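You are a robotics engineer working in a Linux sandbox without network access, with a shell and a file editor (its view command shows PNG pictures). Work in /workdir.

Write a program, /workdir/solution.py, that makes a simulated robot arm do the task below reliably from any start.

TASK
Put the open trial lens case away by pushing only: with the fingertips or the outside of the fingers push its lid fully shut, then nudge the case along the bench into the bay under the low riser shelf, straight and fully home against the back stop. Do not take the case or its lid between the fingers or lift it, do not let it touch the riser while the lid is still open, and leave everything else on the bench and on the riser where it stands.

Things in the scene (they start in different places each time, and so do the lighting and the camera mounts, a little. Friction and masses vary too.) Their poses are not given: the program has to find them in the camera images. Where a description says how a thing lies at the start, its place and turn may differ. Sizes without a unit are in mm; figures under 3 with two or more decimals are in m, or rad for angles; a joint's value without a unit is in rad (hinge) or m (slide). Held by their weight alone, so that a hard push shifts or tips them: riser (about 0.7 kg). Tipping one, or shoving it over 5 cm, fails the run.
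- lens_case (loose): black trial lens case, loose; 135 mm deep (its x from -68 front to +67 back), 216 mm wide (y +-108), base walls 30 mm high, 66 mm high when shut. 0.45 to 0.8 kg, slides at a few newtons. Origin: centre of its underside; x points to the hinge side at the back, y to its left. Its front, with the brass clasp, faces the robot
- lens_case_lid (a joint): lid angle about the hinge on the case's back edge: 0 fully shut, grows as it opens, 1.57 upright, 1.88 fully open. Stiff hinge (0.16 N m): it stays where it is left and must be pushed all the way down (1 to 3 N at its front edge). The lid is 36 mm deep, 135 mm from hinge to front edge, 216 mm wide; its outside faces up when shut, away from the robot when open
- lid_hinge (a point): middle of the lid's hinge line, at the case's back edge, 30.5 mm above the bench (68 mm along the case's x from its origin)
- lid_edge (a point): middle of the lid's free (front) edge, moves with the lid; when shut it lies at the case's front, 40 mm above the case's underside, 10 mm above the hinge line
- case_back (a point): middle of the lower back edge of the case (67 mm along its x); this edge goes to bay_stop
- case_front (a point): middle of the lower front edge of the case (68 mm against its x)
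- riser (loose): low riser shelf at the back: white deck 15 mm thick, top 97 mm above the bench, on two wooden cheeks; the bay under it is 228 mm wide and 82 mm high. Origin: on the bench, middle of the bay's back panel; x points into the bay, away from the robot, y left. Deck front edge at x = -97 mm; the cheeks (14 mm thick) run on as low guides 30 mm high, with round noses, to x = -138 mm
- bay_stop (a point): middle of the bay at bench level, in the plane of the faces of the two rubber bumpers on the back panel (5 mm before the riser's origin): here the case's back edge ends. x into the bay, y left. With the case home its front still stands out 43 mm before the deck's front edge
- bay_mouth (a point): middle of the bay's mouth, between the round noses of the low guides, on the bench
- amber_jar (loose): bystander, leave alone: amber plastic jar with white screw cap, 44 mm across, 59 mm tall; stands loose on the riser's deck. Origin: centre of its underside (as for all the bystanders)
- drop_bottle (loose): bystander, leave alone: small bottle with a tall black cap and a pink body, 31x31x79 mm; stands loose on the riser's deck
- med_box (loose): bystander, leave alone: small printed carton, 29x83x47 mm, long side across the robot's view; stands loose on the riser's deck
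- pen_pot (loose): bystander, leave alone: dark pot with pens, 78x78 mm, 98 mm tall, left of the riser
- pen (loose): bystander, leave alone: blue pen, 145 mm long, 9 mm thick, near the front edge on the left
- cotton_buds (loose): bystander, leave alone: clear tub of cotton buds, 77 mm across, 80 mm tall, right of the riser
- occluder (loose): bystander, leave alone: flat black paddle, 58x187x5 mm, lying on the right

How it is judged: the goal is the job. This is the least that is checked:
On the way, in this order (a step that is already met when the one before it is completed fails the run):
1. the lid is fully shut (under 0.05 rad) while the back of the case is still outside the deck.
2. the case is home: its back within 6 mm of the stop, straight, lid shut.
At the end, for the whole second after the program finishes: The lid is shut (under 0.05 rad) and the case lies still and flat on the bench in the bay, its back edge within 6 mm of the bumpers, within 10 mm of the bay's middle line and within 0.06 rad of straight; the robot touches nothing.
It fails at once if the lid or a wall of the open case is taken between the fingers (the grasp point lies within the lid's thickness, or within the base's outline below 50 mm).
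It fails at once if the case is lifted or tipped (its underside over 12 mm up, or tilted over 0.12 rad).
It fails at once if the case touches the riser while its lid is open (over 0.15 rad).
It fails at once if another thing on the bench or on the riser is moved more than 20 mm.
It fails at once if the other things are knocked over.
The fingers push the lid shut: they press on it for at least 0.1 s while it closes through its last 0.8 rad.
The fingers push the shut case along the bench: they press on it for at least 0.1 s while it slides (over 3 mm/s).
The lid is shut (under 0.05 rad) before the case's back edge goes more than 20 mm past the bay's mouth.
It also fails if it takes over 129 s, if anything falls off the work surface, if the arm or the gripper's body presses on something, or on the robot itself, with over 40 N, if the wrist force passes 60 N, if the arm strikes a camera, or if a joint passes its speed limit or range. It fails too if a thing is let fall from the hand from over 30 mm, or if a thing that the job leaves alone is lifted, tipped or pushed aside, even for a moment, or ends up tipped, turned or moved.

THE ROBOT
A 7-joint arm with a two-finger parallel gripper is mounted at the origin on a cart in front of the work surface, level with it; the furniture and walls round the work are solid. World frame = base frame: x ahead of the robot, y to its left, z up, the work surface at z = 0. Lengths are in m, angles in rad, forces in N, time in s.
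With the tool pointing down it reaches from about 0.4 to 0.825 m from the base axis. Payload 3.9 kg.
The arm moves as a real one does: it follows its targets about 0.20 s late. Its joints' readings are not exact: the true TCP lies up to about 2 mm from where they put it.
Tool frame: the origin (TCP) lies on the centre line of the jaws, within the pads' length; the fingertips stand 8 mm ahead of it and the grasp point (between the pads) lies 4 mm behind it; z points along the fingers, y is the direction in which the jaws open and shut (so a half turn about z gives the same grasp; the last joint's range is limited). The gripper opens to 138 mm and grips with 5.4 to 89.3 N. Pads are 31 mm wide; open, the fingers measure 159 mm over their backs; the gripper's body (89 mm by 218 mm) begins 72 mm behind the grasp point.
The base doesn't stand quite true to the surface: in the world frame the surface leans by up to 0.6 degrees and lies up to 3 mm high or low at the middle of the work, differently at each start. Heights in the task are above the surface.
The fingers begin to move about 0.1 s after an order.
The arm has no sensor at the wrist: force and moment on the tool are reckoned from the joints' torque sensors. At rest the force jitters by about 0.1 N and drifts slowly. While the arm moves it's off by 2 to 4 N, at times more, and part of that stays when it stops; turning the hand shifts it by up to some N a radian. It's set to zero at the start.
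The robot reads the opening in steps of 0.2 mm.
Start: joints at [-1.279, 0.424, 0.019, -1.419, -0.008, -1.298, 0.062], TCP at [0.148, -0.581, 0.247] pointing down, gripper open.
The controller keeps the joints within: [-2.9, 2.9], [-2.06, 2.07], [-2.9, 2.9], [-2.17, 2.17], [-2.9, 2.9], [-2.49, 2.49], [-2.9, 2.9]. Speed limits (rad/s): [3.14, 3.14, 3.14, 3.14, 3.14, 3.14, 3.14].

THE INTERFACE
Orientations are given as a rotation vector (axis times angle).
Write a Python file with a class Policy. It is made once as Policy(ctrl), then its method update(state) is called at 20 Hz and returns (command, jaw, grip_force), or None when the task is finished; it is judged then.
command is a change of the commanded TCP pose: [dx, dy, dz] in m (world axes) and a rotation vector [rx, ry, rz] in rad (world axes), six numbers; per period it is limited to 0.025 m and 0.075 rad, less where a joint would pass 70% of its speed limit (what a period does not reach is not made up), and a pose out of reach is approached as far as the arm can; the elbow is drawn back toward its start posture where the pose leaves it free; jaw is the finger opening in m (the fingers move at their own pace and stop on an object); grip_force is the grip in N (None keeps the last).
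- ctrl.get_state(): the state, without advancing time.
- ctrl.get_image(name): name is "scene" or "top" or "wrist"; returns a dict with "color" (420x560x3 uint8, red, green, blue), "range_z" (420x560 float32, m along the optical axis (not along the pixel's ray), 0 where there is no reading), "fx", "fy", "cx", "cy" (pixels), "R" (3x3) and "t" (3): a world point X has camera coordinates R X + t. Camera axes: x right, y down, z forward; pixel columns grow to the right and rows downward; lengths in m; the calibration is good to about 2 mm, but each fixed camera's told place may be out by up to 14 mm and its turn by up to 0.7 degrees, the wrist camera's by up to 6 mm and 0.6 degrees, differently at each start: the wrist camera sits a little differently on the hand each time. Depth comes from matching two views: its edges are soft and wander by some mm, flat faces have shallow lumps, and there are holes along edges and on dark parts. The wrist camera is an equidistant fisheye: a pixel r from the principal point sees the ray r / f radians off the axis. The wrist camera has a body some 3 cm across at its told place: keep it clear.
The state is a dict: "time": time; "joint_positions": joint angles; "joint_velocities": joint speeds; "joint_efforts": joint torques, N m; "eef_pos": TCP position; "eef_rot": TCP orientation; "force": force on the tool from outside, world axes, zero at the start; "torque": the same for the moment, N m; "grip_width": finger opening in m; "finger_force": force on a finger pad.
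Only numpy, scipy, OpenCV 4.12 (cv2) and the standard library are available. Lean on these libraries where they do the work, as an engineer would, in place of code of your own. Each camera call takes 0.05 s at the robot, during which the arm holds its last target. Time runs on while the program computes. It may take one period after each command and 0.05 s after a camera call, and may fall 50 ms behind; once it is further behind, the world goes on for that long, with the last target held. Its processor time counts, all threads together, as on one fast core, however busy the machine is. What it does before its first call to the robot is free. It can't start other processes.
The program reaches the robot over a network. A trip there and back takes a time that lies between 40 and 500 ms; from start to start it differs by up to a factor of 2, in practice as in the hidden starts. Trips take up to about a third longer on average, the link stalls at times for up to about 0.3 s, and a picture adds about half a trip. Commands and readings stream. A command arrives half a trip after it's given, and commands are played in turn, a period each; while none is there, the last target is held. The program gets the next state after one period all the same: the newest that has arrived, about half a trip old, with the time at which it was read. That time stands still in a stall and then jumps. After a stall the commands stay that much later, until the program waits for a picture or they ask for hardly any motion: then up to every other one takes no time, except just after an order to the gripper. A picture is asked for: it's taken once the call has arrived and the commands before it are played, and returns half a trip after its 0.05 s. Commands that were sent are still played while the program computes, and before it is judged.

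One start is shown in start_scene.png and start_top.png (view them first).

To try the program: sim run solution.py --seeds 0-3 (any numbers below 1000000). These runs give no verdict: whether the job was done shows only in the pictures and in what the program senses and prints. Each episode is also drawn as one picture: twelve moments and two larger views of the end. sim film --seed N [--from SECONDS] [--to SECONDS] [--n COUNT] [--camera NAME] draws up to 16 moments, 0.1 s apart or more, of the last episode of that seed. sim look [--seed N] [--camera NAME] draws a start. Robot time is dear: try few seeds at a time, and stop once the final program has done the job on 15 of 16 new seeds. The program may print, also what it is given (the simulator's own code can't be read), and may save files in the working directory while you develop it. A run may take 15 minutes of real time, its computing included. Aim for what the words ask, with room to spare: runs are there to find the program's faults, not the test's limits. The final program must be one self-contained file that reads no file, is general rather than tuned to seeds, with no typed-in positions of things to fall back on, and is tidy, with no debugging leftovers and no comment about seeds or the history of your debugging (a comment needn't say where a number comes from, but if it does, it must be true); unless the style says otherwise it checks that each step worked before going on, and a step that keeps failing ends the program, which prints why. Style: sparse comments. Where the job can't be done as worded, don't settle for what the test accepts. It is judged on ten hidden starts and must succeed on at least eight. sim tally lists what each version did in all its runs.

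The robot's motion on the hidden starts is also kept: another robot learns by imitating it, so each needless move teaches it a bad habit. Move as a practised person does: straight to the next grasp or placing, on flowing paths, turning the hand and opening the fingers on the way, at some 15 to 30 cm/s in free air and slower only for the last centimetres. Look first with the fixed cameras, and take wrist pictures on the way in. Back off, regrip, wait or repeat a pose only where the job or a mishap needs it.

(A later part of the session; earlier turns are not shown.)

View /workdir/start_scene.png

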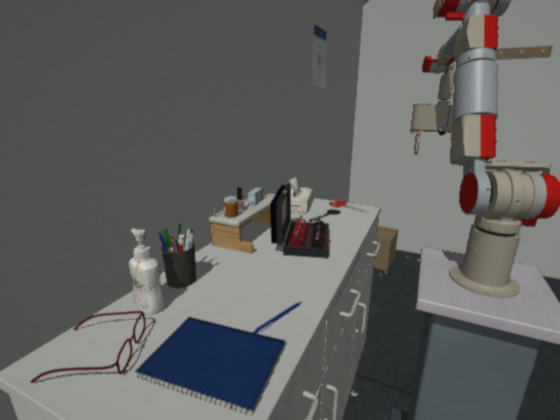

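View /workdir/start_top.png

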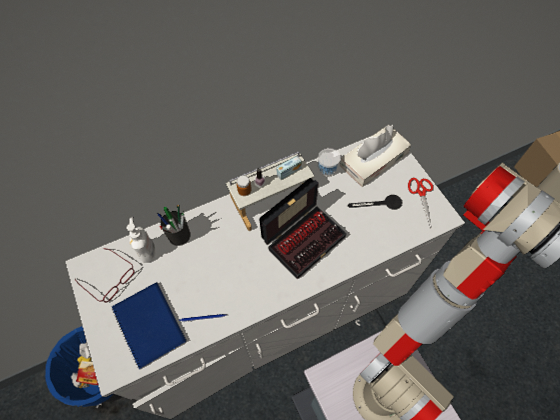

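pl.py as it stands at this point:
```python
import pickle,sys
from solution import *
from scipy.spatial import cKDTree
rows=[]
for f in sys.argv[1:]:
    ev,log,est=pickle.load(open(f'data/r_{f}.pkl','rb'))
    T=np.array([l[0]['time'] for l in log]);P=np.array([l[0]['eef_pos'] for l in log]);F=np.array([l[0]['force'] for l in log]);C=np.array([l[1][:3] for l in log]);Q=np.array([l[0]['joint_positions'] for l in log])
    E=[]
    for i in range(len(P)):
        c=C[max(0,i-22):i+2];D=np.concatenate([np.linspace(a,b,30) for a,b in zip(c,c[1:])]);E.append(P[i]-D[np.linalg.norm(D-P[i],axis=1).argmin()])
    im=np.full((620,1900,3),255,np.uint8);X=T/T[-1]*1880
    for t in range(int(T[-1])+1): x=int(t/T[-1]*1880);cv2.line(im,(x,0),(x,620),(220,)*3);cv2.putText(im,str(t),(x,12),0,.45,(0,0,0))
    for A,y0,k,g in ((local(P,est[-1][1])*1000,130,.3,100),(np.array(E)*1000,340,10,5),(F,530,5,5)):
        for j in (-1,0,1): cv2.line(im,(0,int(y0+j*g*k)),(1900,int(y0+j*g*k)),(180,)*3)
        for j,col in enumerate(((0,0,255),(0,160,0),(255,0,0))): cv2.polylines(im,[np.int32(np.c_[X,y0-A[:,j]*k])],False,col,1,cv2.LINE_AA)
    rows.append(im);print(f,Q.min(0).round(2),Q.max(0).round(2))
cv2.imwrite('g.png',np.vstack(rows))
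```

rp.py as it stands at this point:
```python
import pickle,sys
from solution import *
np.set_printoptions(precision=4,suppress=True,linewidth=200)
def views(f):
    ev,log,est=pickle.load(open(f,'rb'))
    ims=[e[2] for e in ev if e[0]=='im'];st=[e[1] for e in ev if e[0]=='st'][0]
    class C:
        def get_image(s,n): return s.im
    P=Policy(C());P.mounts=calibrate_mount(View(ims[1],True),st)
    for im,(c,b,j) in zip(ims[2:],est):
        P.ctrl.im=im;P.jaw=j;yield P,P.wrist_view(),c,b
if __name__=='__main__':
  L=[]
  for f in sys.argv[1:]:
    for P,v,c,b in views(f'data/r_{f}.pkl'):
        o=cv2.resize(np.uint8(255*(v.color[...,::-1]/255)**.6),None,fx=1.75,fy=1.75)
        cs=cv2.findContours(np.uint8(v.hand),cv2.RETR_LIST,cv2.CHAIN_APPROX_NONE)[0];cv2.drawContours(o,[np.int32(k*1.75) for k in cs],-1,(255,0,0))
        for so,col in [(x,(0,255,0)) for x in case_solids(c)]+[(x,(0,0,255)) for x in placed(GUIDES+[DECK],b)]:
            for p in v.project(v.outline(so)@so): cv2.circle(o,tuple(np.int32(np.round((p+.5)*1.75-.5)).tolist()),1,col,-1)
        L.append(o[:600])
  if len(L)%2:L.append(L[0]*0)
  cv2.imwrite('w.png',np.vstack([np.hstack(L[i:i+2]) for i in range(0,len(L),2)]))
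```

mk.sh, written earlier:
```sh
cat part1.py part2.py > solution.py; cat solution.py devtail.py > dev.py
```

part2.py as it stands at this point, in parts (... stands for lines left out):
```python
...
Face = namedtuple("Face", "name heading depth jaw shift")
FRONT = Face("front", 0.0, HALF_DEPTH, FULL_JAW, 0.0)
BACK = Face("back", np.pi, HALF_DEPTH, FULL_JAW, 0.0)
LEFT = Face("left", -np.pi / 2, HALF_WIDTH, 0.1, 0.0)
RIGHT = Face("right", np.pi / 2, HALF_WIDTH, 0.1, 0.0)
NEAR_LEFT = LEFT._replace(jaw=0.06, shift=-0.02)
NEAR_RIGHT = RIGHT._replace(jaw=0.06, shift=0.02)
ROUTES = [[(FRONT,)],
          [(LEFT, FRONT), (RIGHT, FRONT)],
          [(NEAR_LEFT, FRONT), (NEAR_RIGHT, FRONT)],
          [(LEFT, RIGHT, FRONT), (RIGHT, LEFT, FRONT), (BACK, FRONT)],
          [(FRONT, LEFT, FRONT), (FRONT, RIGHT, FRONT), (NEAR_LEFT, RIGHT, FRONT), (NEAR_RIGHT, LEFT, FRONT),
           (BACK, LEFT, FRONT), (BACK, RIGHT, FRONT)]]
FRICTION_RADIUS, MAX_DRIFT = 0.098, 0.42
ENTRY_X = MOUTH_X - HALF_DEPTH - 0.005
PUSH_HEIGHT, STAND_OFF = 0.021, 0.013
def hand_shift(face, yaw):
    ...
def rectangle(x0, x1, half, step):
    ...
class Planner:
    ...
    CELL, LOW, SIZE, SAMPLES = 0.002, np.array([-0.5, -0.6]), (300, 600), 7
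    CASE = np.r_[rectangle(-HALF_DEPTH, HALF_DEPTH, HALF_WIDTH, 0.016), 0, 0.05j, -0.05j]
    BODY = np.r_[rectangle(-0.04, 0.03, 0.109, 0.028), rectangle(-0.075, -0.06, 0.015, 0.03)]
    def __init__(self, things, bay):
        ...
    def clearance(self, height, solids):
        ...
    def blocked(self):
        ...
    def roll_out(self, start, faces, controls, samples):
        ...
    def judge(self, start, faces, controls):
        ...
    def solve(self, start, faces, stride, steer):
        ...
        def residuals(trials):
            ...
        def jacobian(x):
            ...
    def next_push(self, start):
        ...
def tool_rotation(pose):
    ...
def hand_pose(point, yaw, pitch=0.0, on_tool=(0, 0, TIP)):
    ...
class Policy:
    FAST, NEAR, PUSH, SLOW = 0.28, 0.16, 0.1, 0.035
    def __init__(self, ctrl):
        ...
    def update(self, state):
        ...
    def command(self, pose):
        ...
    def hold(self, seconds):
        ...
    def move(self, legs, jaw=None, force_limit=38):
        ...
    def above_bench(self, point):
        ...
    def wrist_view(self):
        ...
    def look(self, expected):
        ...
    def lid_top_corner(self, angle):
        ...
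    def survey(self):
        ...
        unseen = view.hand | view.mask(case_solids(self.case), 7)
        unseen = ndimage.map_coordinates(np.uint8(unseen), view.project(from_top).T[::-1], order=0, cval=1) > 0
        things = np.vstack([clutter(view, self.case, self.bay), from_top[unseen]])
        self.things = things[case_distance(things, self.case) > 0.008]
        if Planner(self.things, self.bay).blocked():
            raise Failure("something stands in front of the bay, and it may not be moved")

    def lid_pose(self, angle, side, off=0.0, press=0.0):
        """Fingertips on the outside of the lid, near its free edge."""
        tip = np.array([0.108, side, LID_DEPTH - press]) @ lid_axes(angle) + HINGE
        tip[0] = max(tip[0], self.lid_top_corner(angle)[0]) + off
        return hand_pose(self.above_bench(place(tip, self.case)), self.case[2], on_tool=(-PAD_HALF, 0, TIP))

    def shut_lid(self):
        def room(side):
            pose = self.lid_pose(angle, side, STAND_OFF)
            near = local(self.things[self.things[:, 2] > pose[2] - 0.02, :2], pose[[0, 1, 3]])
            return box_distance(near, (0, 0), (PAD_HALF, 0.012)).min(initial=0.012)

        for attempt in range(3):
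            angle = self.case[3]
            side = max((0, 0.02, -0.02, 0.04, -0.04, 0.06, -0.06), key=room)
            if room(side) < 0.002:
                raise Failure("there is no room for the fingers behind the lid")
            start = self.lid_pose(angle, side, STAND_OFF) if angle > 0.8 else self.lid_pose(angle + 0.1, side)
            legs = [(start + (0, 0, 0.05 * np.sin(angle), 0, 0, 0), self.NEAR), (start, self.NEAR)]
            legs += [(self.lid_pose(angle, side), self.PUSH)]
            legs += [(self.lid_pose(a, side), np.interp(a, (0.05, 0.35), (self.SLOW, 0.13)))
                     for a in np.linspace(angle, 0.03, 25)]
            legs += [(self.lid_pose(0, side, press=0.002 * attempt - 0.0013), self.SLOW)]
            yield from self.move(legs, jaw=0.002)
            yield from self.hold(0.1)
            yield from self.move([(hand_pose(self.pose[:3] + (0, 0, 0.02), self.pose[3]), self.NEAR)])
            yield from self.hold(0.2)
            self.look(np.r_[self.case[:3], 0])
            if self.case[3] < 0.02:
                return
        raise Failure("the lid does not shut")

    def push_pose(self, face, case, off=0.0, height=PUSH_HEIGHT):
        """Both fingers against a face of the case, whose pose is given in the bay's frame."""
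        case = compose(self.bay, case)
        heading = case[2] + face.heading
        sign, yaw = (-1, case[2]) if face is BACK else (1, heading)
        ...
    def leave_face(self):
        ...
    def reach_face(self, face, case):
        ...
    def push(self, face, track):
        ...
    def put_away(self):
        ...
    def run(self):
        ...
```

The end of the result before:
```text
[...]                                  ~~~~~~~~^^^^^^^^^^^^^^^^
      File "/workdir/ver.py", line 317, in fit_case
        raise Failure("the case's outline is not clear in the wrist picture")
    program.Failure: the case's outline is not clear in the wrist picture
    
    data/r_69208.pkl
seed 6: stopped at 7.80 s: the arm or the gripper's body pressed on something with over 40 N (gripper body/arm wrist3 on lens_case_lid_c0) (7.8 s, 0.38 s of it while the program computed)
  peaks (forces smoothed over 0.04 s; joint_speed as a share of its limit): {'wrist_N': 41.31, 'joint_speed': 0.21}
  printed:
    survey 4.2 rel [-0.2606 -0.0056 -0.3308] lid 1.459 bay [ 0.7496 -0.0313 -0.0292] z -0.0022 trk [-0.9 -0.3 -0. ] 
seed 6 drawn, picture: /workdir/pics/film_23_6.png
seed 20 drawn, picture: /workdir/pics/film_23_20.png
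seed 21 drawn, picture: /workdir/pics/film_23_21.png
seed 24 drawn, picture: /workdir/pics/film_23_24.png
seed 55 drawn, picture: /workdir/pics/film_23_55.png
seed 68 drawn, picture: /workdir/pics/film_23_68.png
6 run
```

```bash
cd /workdir; cp $(sim film --seed 6 --from 6.4 --to 7.8 --n 12 --camera scene | awk '{print $2}') f.png; python3 pl.py 64442 44454 69208; python3 - <<'E'
from rp import *
L=[]
for f in ('02429','64442','44454','69208'):
    ev,log,est=pickle.load(open(f'data/r_{f}.pkl','rb'));ims=[e[2]['color'][:300,:,::-1] for e in ev if e[0]=='im']
    L.append(np.hstack([ims[2],ims[-1],cv2.absdiff(ims[2],ims[-1])]))
cv2.imwrite('w.png',np.vstack(L))
E
```

View /workdir/f.png

View /workdir/pics/film_23_6.png

View /workdir/g.png

View /workdir/w.png

```text
64442 [-1.28  0.14 -0.3  -2.08 -0.14 -1.3  -2.15] [ 0.48  0.62  0.35 -1.43  0.2  -0.53  0.1 ]
44454 [-1.28  0.06 -0.14 -2.12 -0.15 -1.29  0.05] [ 0.48  0.62  0.4  -1.43  0.03 -0.5   0.4 ]
69208 [-1.27  0.02 -0.11 -2.12 -0.14 -1.29  0.05] [ 0.58  0.58  0.44 -1.43  0.01 -0.51  0.51]
```

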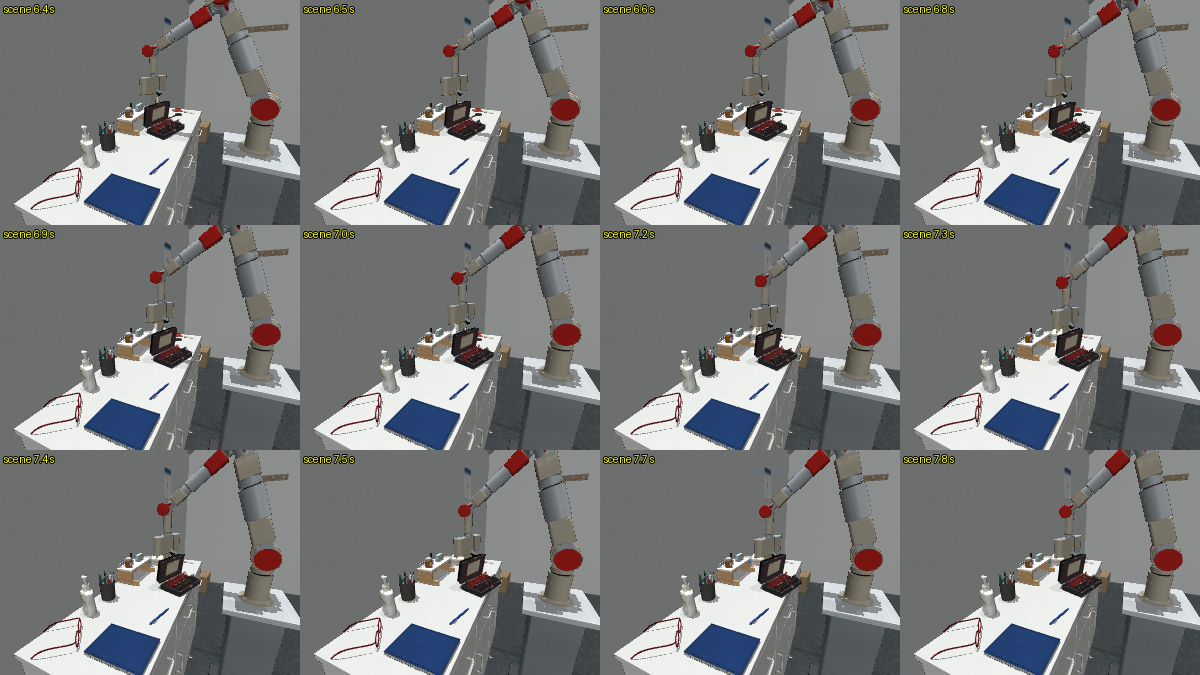

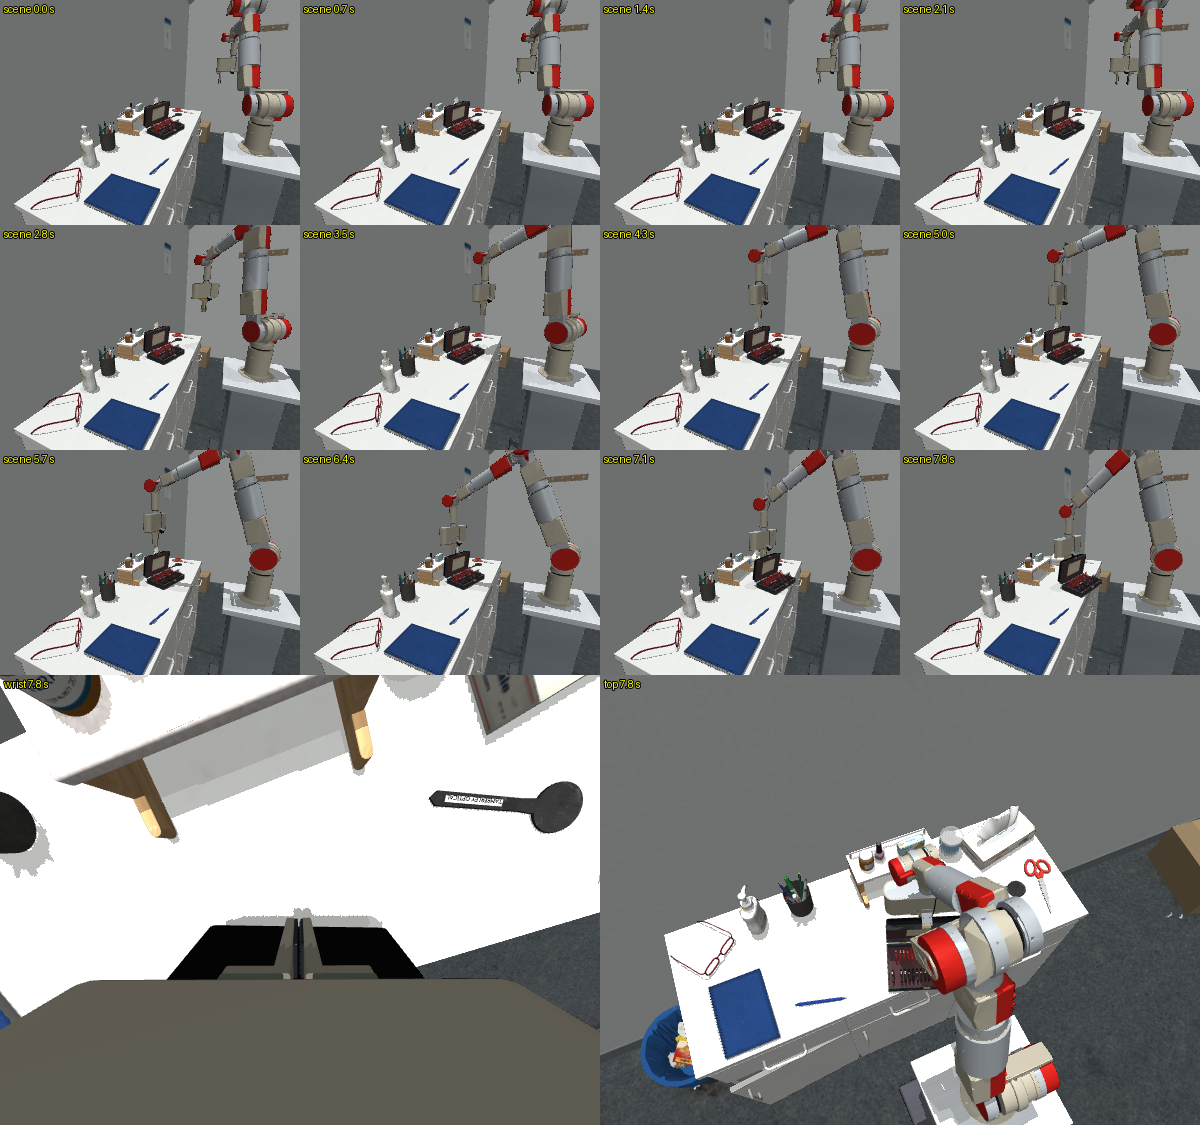

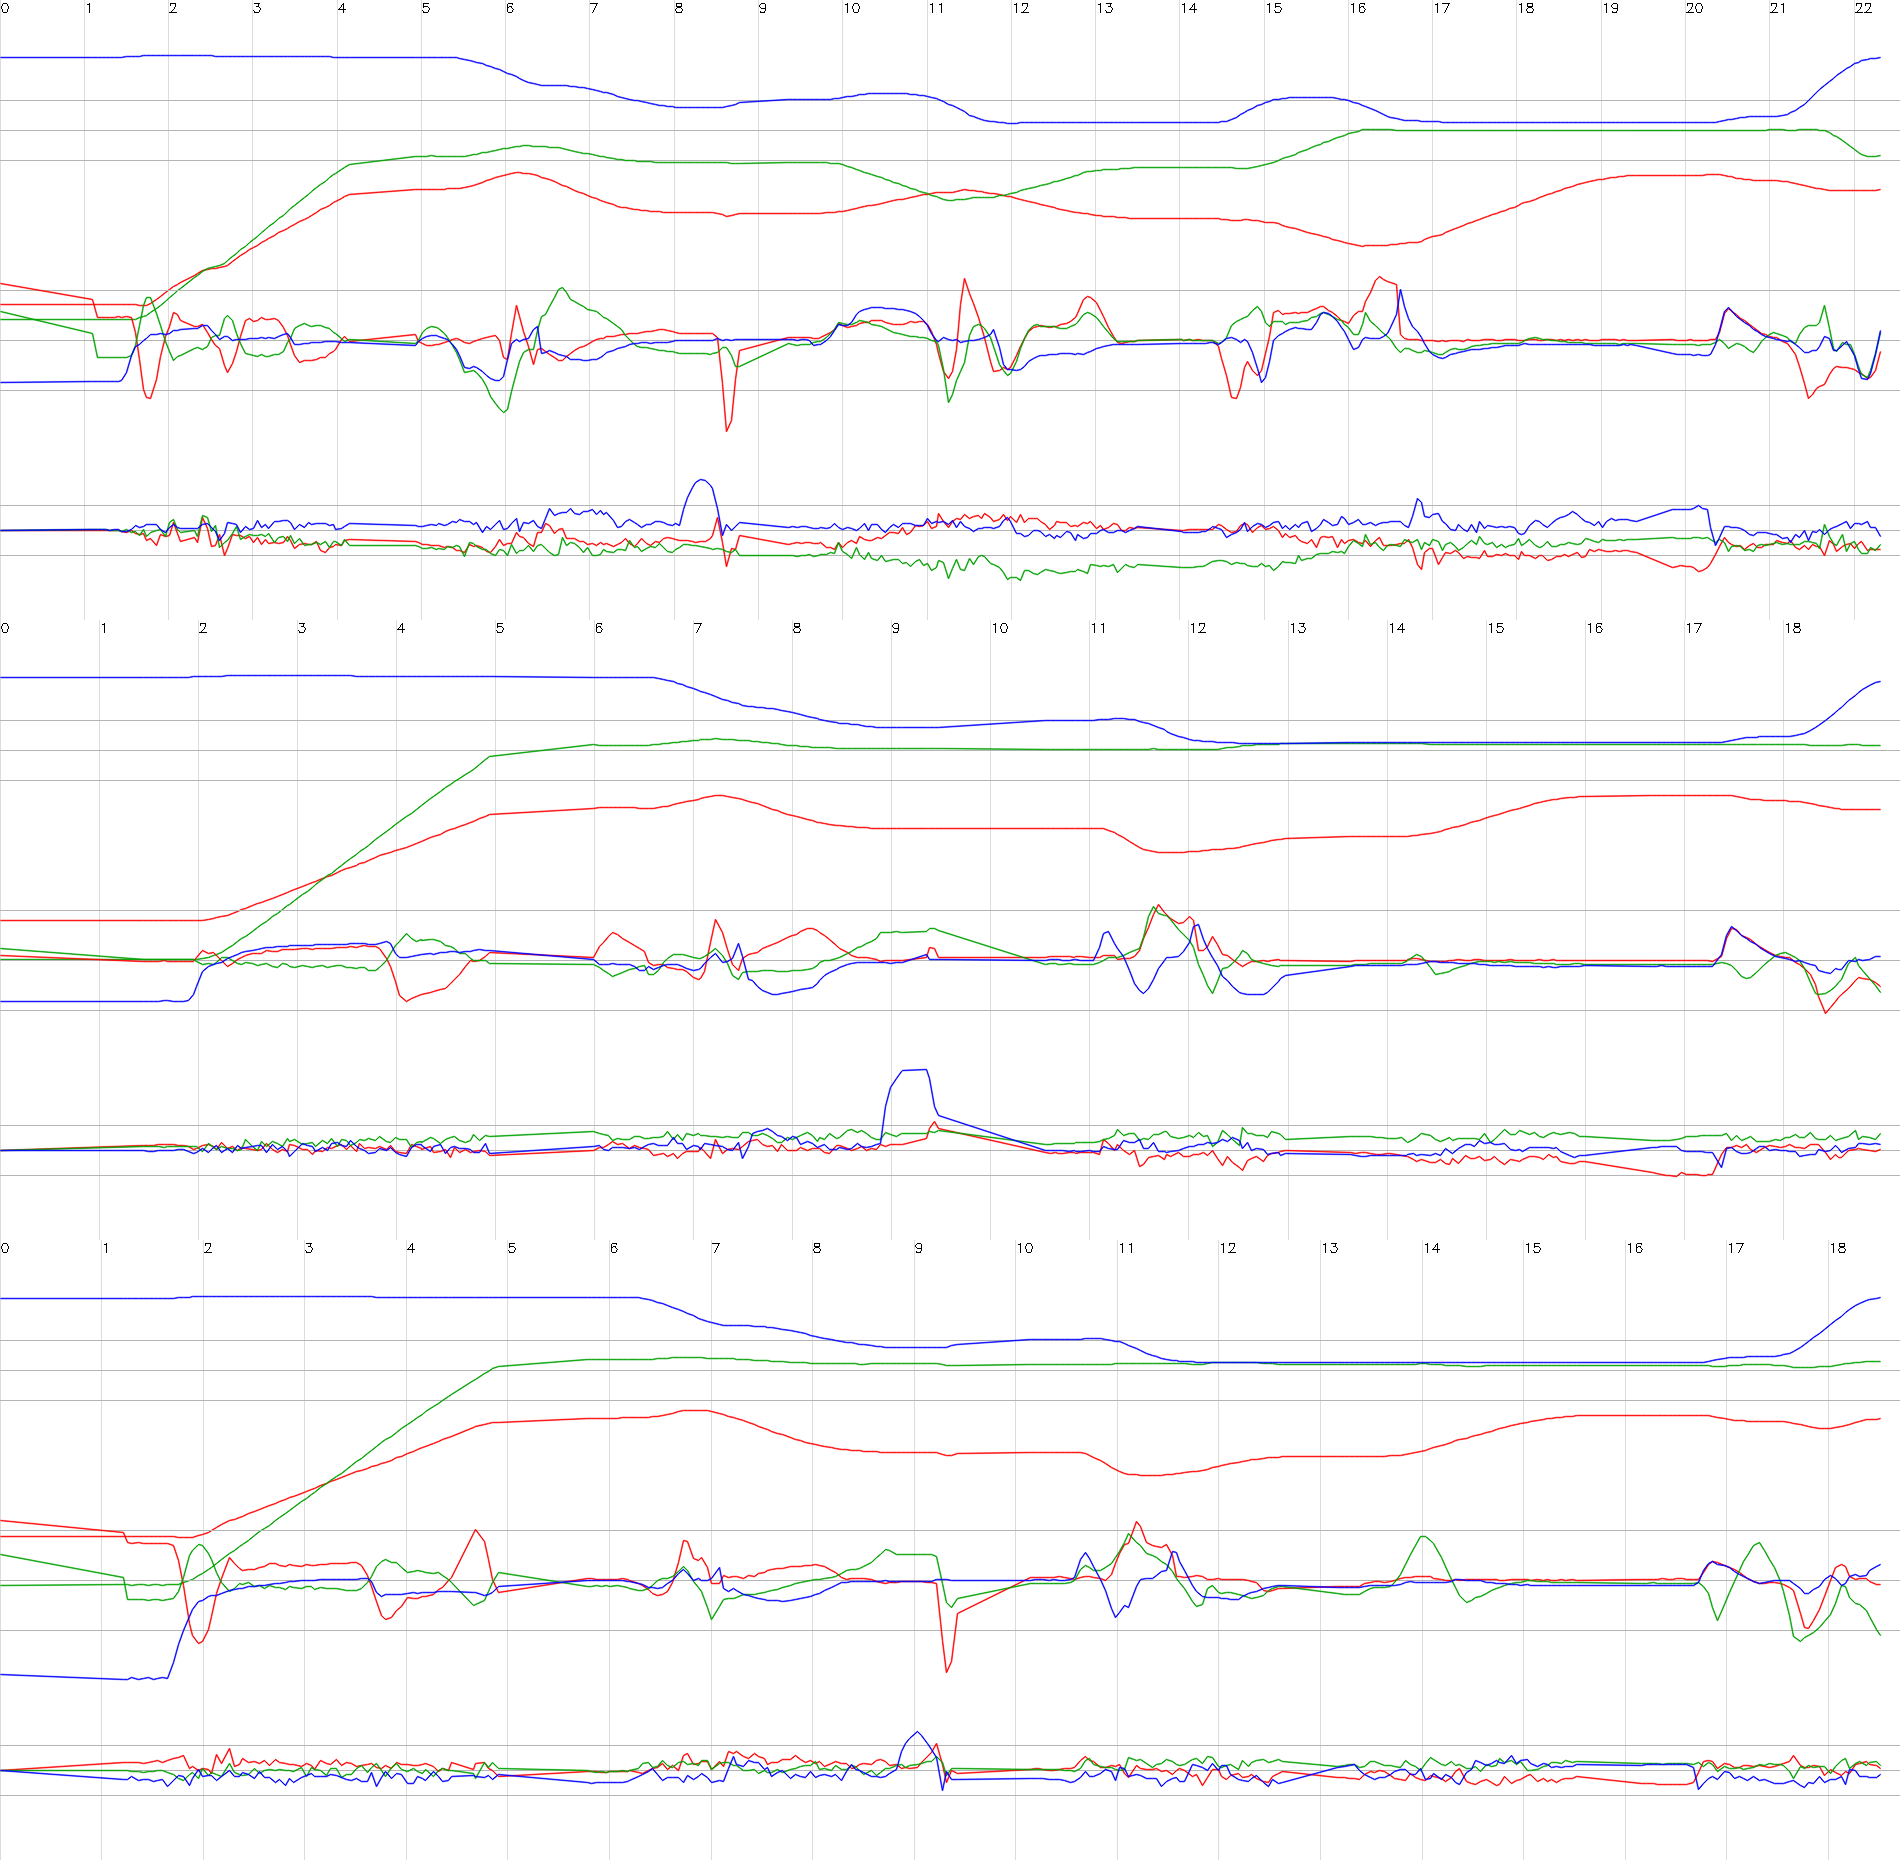

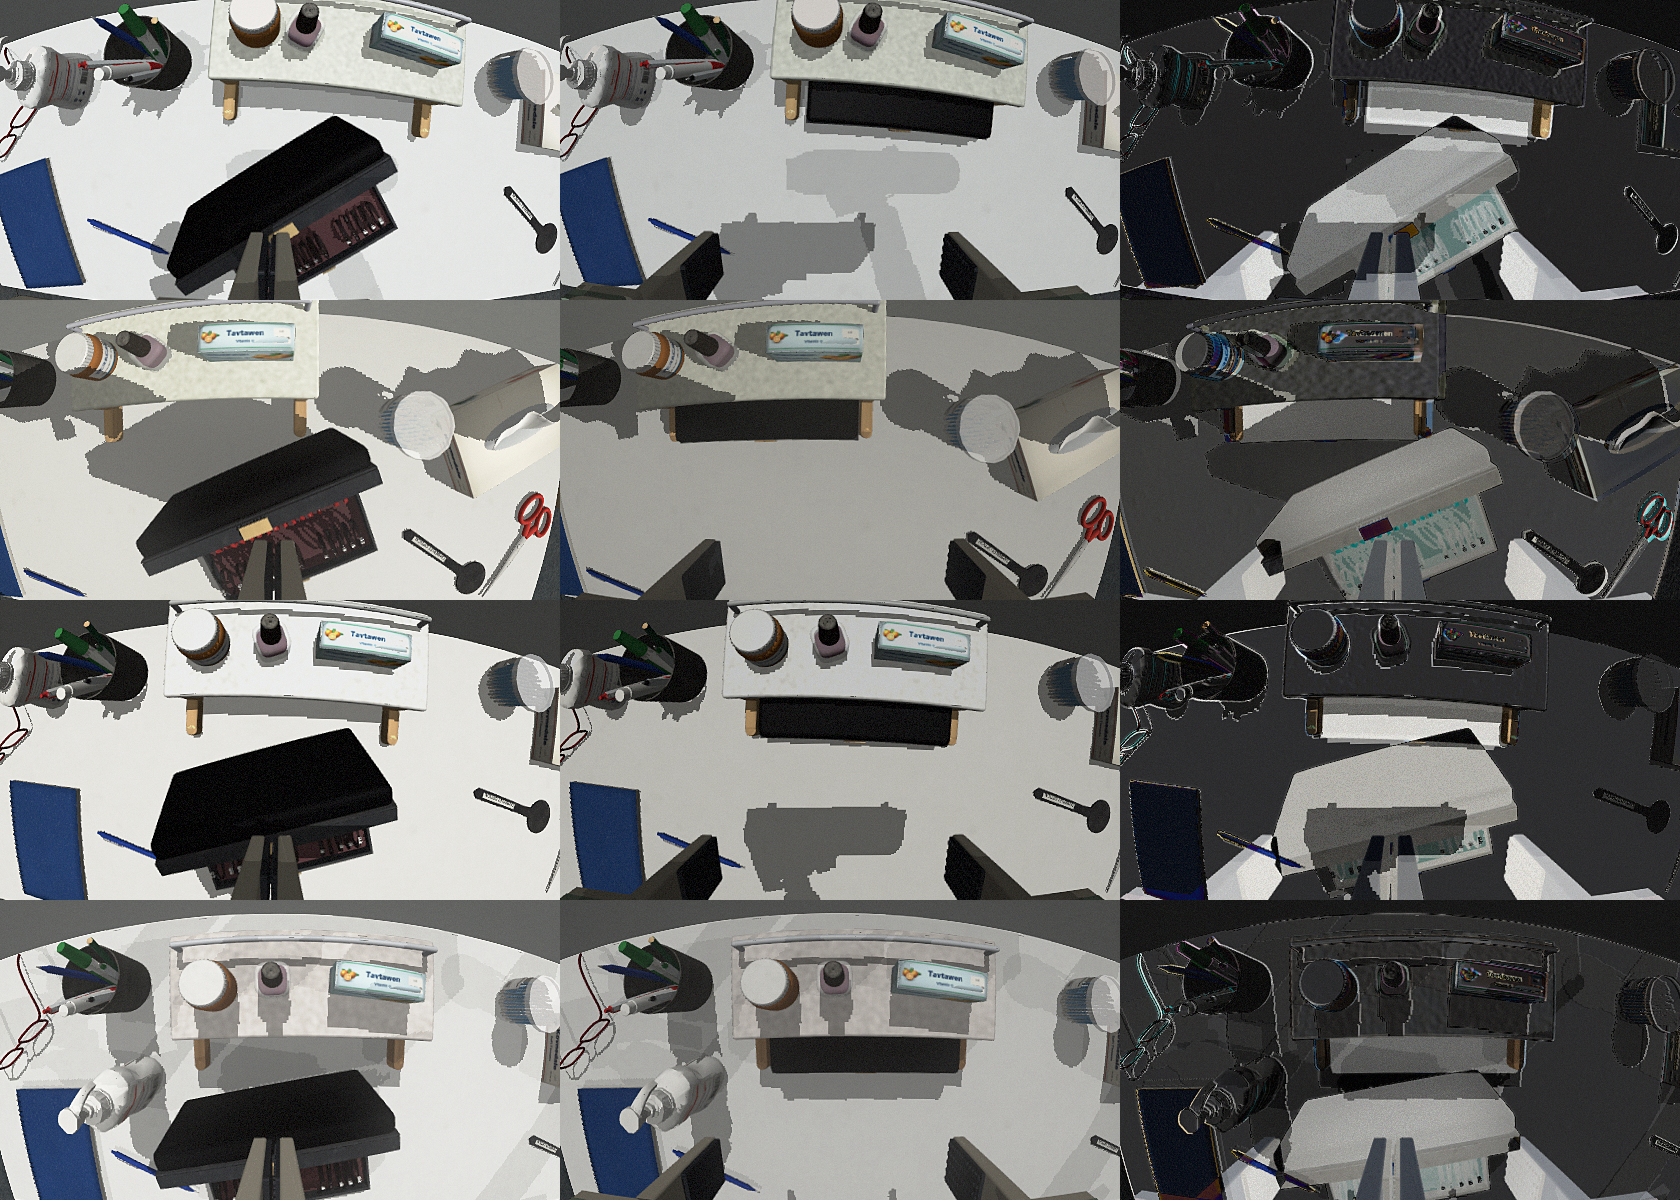

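```bash
cd /workdir; python3 - <<'E'
s=open('part2.py').read()
a=s.index("    def lid_pose");b=s.index("            yield from self.move(legs, jaw=0.002)")
s=s[:a]+'''    def lid_pose(self, angle, side, off=0.0, press=0.0):
        """Shut fingers on the outside of the lid, reaching a little past its free edge.

        A level push on the upright lid would slide a light case along. So the fingers slope over
        the edge and creep toward the hinge as it turns, which presses the case onto the bench.
        """
        overlap = np.interp(min(self.case[3], 1.55) - angle, (0, 0.4, 1.2), (0.012, 0.019, 0.026))
        slope = np.interp(angle, (0.3, 1.3, 1.55, 1.8), (0, 0.55, 0.55, 0))
        for _ in range(2):
            run = max(slope, np.pi / 2 - angle)
            tip = self.lid_top_corner(angle) + (overlap * np.sin(run) + off, side, -overlap * np.cos(run) - press)
            pose = hand_pose(self.above_bench(place(tip, self.case)), self.case[2], -slope, (-PAD_HALF, 0, TIP))
            slope = -pose[4]
        return pose

    def shut_lid(self):
        def room(side):
            pose = self.lid_pose(angle, side, STAND_OFF)
            near = local(self.things[self.things[:, 2] > pose[2] - 0.02, :2], pose[[0, 1, 3]])
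            return box_distance(near, (0, 0), (PAD_HALF + 0.002, 0.012)).min(initial=0.012)

        for attempt in range(3):
            angle = self.case[3]
            side = max((0, 0.02, -0.02, 0.04, -0.04, 0.06, -0.06), key=room)
            if room(side) < 0.002:
                raise Failure("there is no room for the fingers behind the lid")
            start = self.lid_pose(angle, side, STAND_OFF) if angle > 0.8 else self.lid_pose(angle + 0.1, side)
            legs = [(start + (0, 0, 0.03 * np.sin(angle), 0, 0, 0), self.NEAR), (start, self.NEAR)]
            legs += [(self.lid_pose(a, side), np.interp(a, (0.05, 0.35, 0.9, 1.3), (self.SLOW, 0.14, 0.14, 0.07)))
                     for a in np.linspace(angle, 0.03, 20)]
            legs += [(self.lid_pose(0, side, press=0.002 * attempt - 0.0013), self.SLOW)]
'''+s[b:]
open('part2.py','w').write(s)
E
sh mk.sh; cat dev.py > exp.py; cat >> exp.py <<'E'
_Q=Policy
class Policy(_Q):
    def put_away(s): yield from ()
E
sed 's/(0, 0.55, 0.55, 0)/(0, 0.15, 0.15, 0)/' exp.py > exp2.py; sim run exp2.py --seeds 6,24; sim run exp.py --seeds 6,24 | tee o.txt; python3 pl.py $(grep -o 'r_[0-9]\+' o.txt | cut -c3-)
```

View /workdir/g.png

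```text
seed 6: ran (12.52 s, 1.22 s of it while the program computed)
  peaks (forces smoothed over 0.04 s; joint_speed as a share of its limit): {'wrist_N': 23.29, 'joint_speed': 0.24}
  printed:
    survey 4.7 rel [-0.2607 -0.0059 -0.3295] lid 1.459 bay [ 0.7496 -0.0313 -0.0301] z -0.0022 trk [-1.   0.1  0. ] 
    look 9.5 rel [-0.2702 -0.0057 -0.3358] lid 0.006 bay [ 0.7475 -0.0324 -0.0293] z -0.0007 trk [-0.2 -0.5 -2.9] 
    done: the case is shut and home
    data/r_74118.pkl
seed 24: ran (12.66 s, 1.35 s of it while the program computed)
  peaks (forces smoothed over 0.04 s; joint_speed as a share of its limit): {'wrist_N': 3.85, 'joint_speed': 0.15}
  printed:
    survey 4.7 rel [-0.2498 -0.1996  0.2571] lid 1.509 bay [ 0.7517  0.0927 -0.0267] z -0.0027 trk [-1.4 -0.8  0.1] 
    look 9.8 rel [-0.2581 -0.1999  0.2777] lid -0.002 bay [ 0.7525  0.0927 -0.0262] z -0.0033 trk [ 0.6  1.5 -2.3] 
    done: the case is shut and home
    data/r_15326.pkl
seed 6 drawn, picture: /workdir/pics/film_25_6.png
seed 24 drawn, picture: /workdir/pics/film_25_24.png
2 run
seed 6: ran (11.9 s, 0.44 s of it while the program computed)
  peaks (forces smoothed over 0.04 s; joint_speed as a share of its limit): {'wrist_N': 17.04, 'joint_speed': 0.53}
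  printed:
    survey 4.2 rel [-0.2606 -0.0056 -0.3308] lid 1.459 bay [ 0.7496 -0.0313 -0.0292] z -0.0022 trk [-0.9 -0.3 -0. ] 
    look 8.9 rel [-0.2662 -0.0043 -0.3303] lid 0.007 bay [ 0.7475 -0.0323 -0.029 ] z -0.0008 trk [-0.4  0.5 -2.7] 
    done: the case is shut and home
    data/r_74118.pkl
seed 24: ran (12.12 s, 0.82 s of it while the program computed)
  peaks (forces smoothed over 0.04 s; joint_speed as a share of its limit): {'wrist_N': 7.4, 'joint_speed': 0.46}
  printed:
    survey 4.2 rel [-0.2499 -0.1996  0.2568] lid 1.509 bay [ 0.7517  0.0928 -0.0263] z -0.0027 trk [-1.4 -0.8  0.1] 
    look 9.2 rel [-0.2545 -0.1999  0.2637] lid -0.002 bay [ 0.7524  0.0928 -0.0256] z -0.0033 trk [-0.2 -0.3 -2.3] 
    done: the case is shut and home
    data/r_15326.pkl
seed 6 drawn, picture: /workdir/pics/film_27_6.png
seed 24 drawn, picture: /workdir/pics/film_27_24.png
2 run
74118 [-1.28  0.16 -0.16 -2.11 -0.55 -1.3   0.02] [ 0.21  0.42  0.35 -1.43  0.01 -0.33  0.89]
15326 [-1.28  0.16 -0.01 -2.03 -0.1  -1.3  -0.73] [-0.15  0.42  0.35 -1.43  0.37 -0.42  0.06]
```

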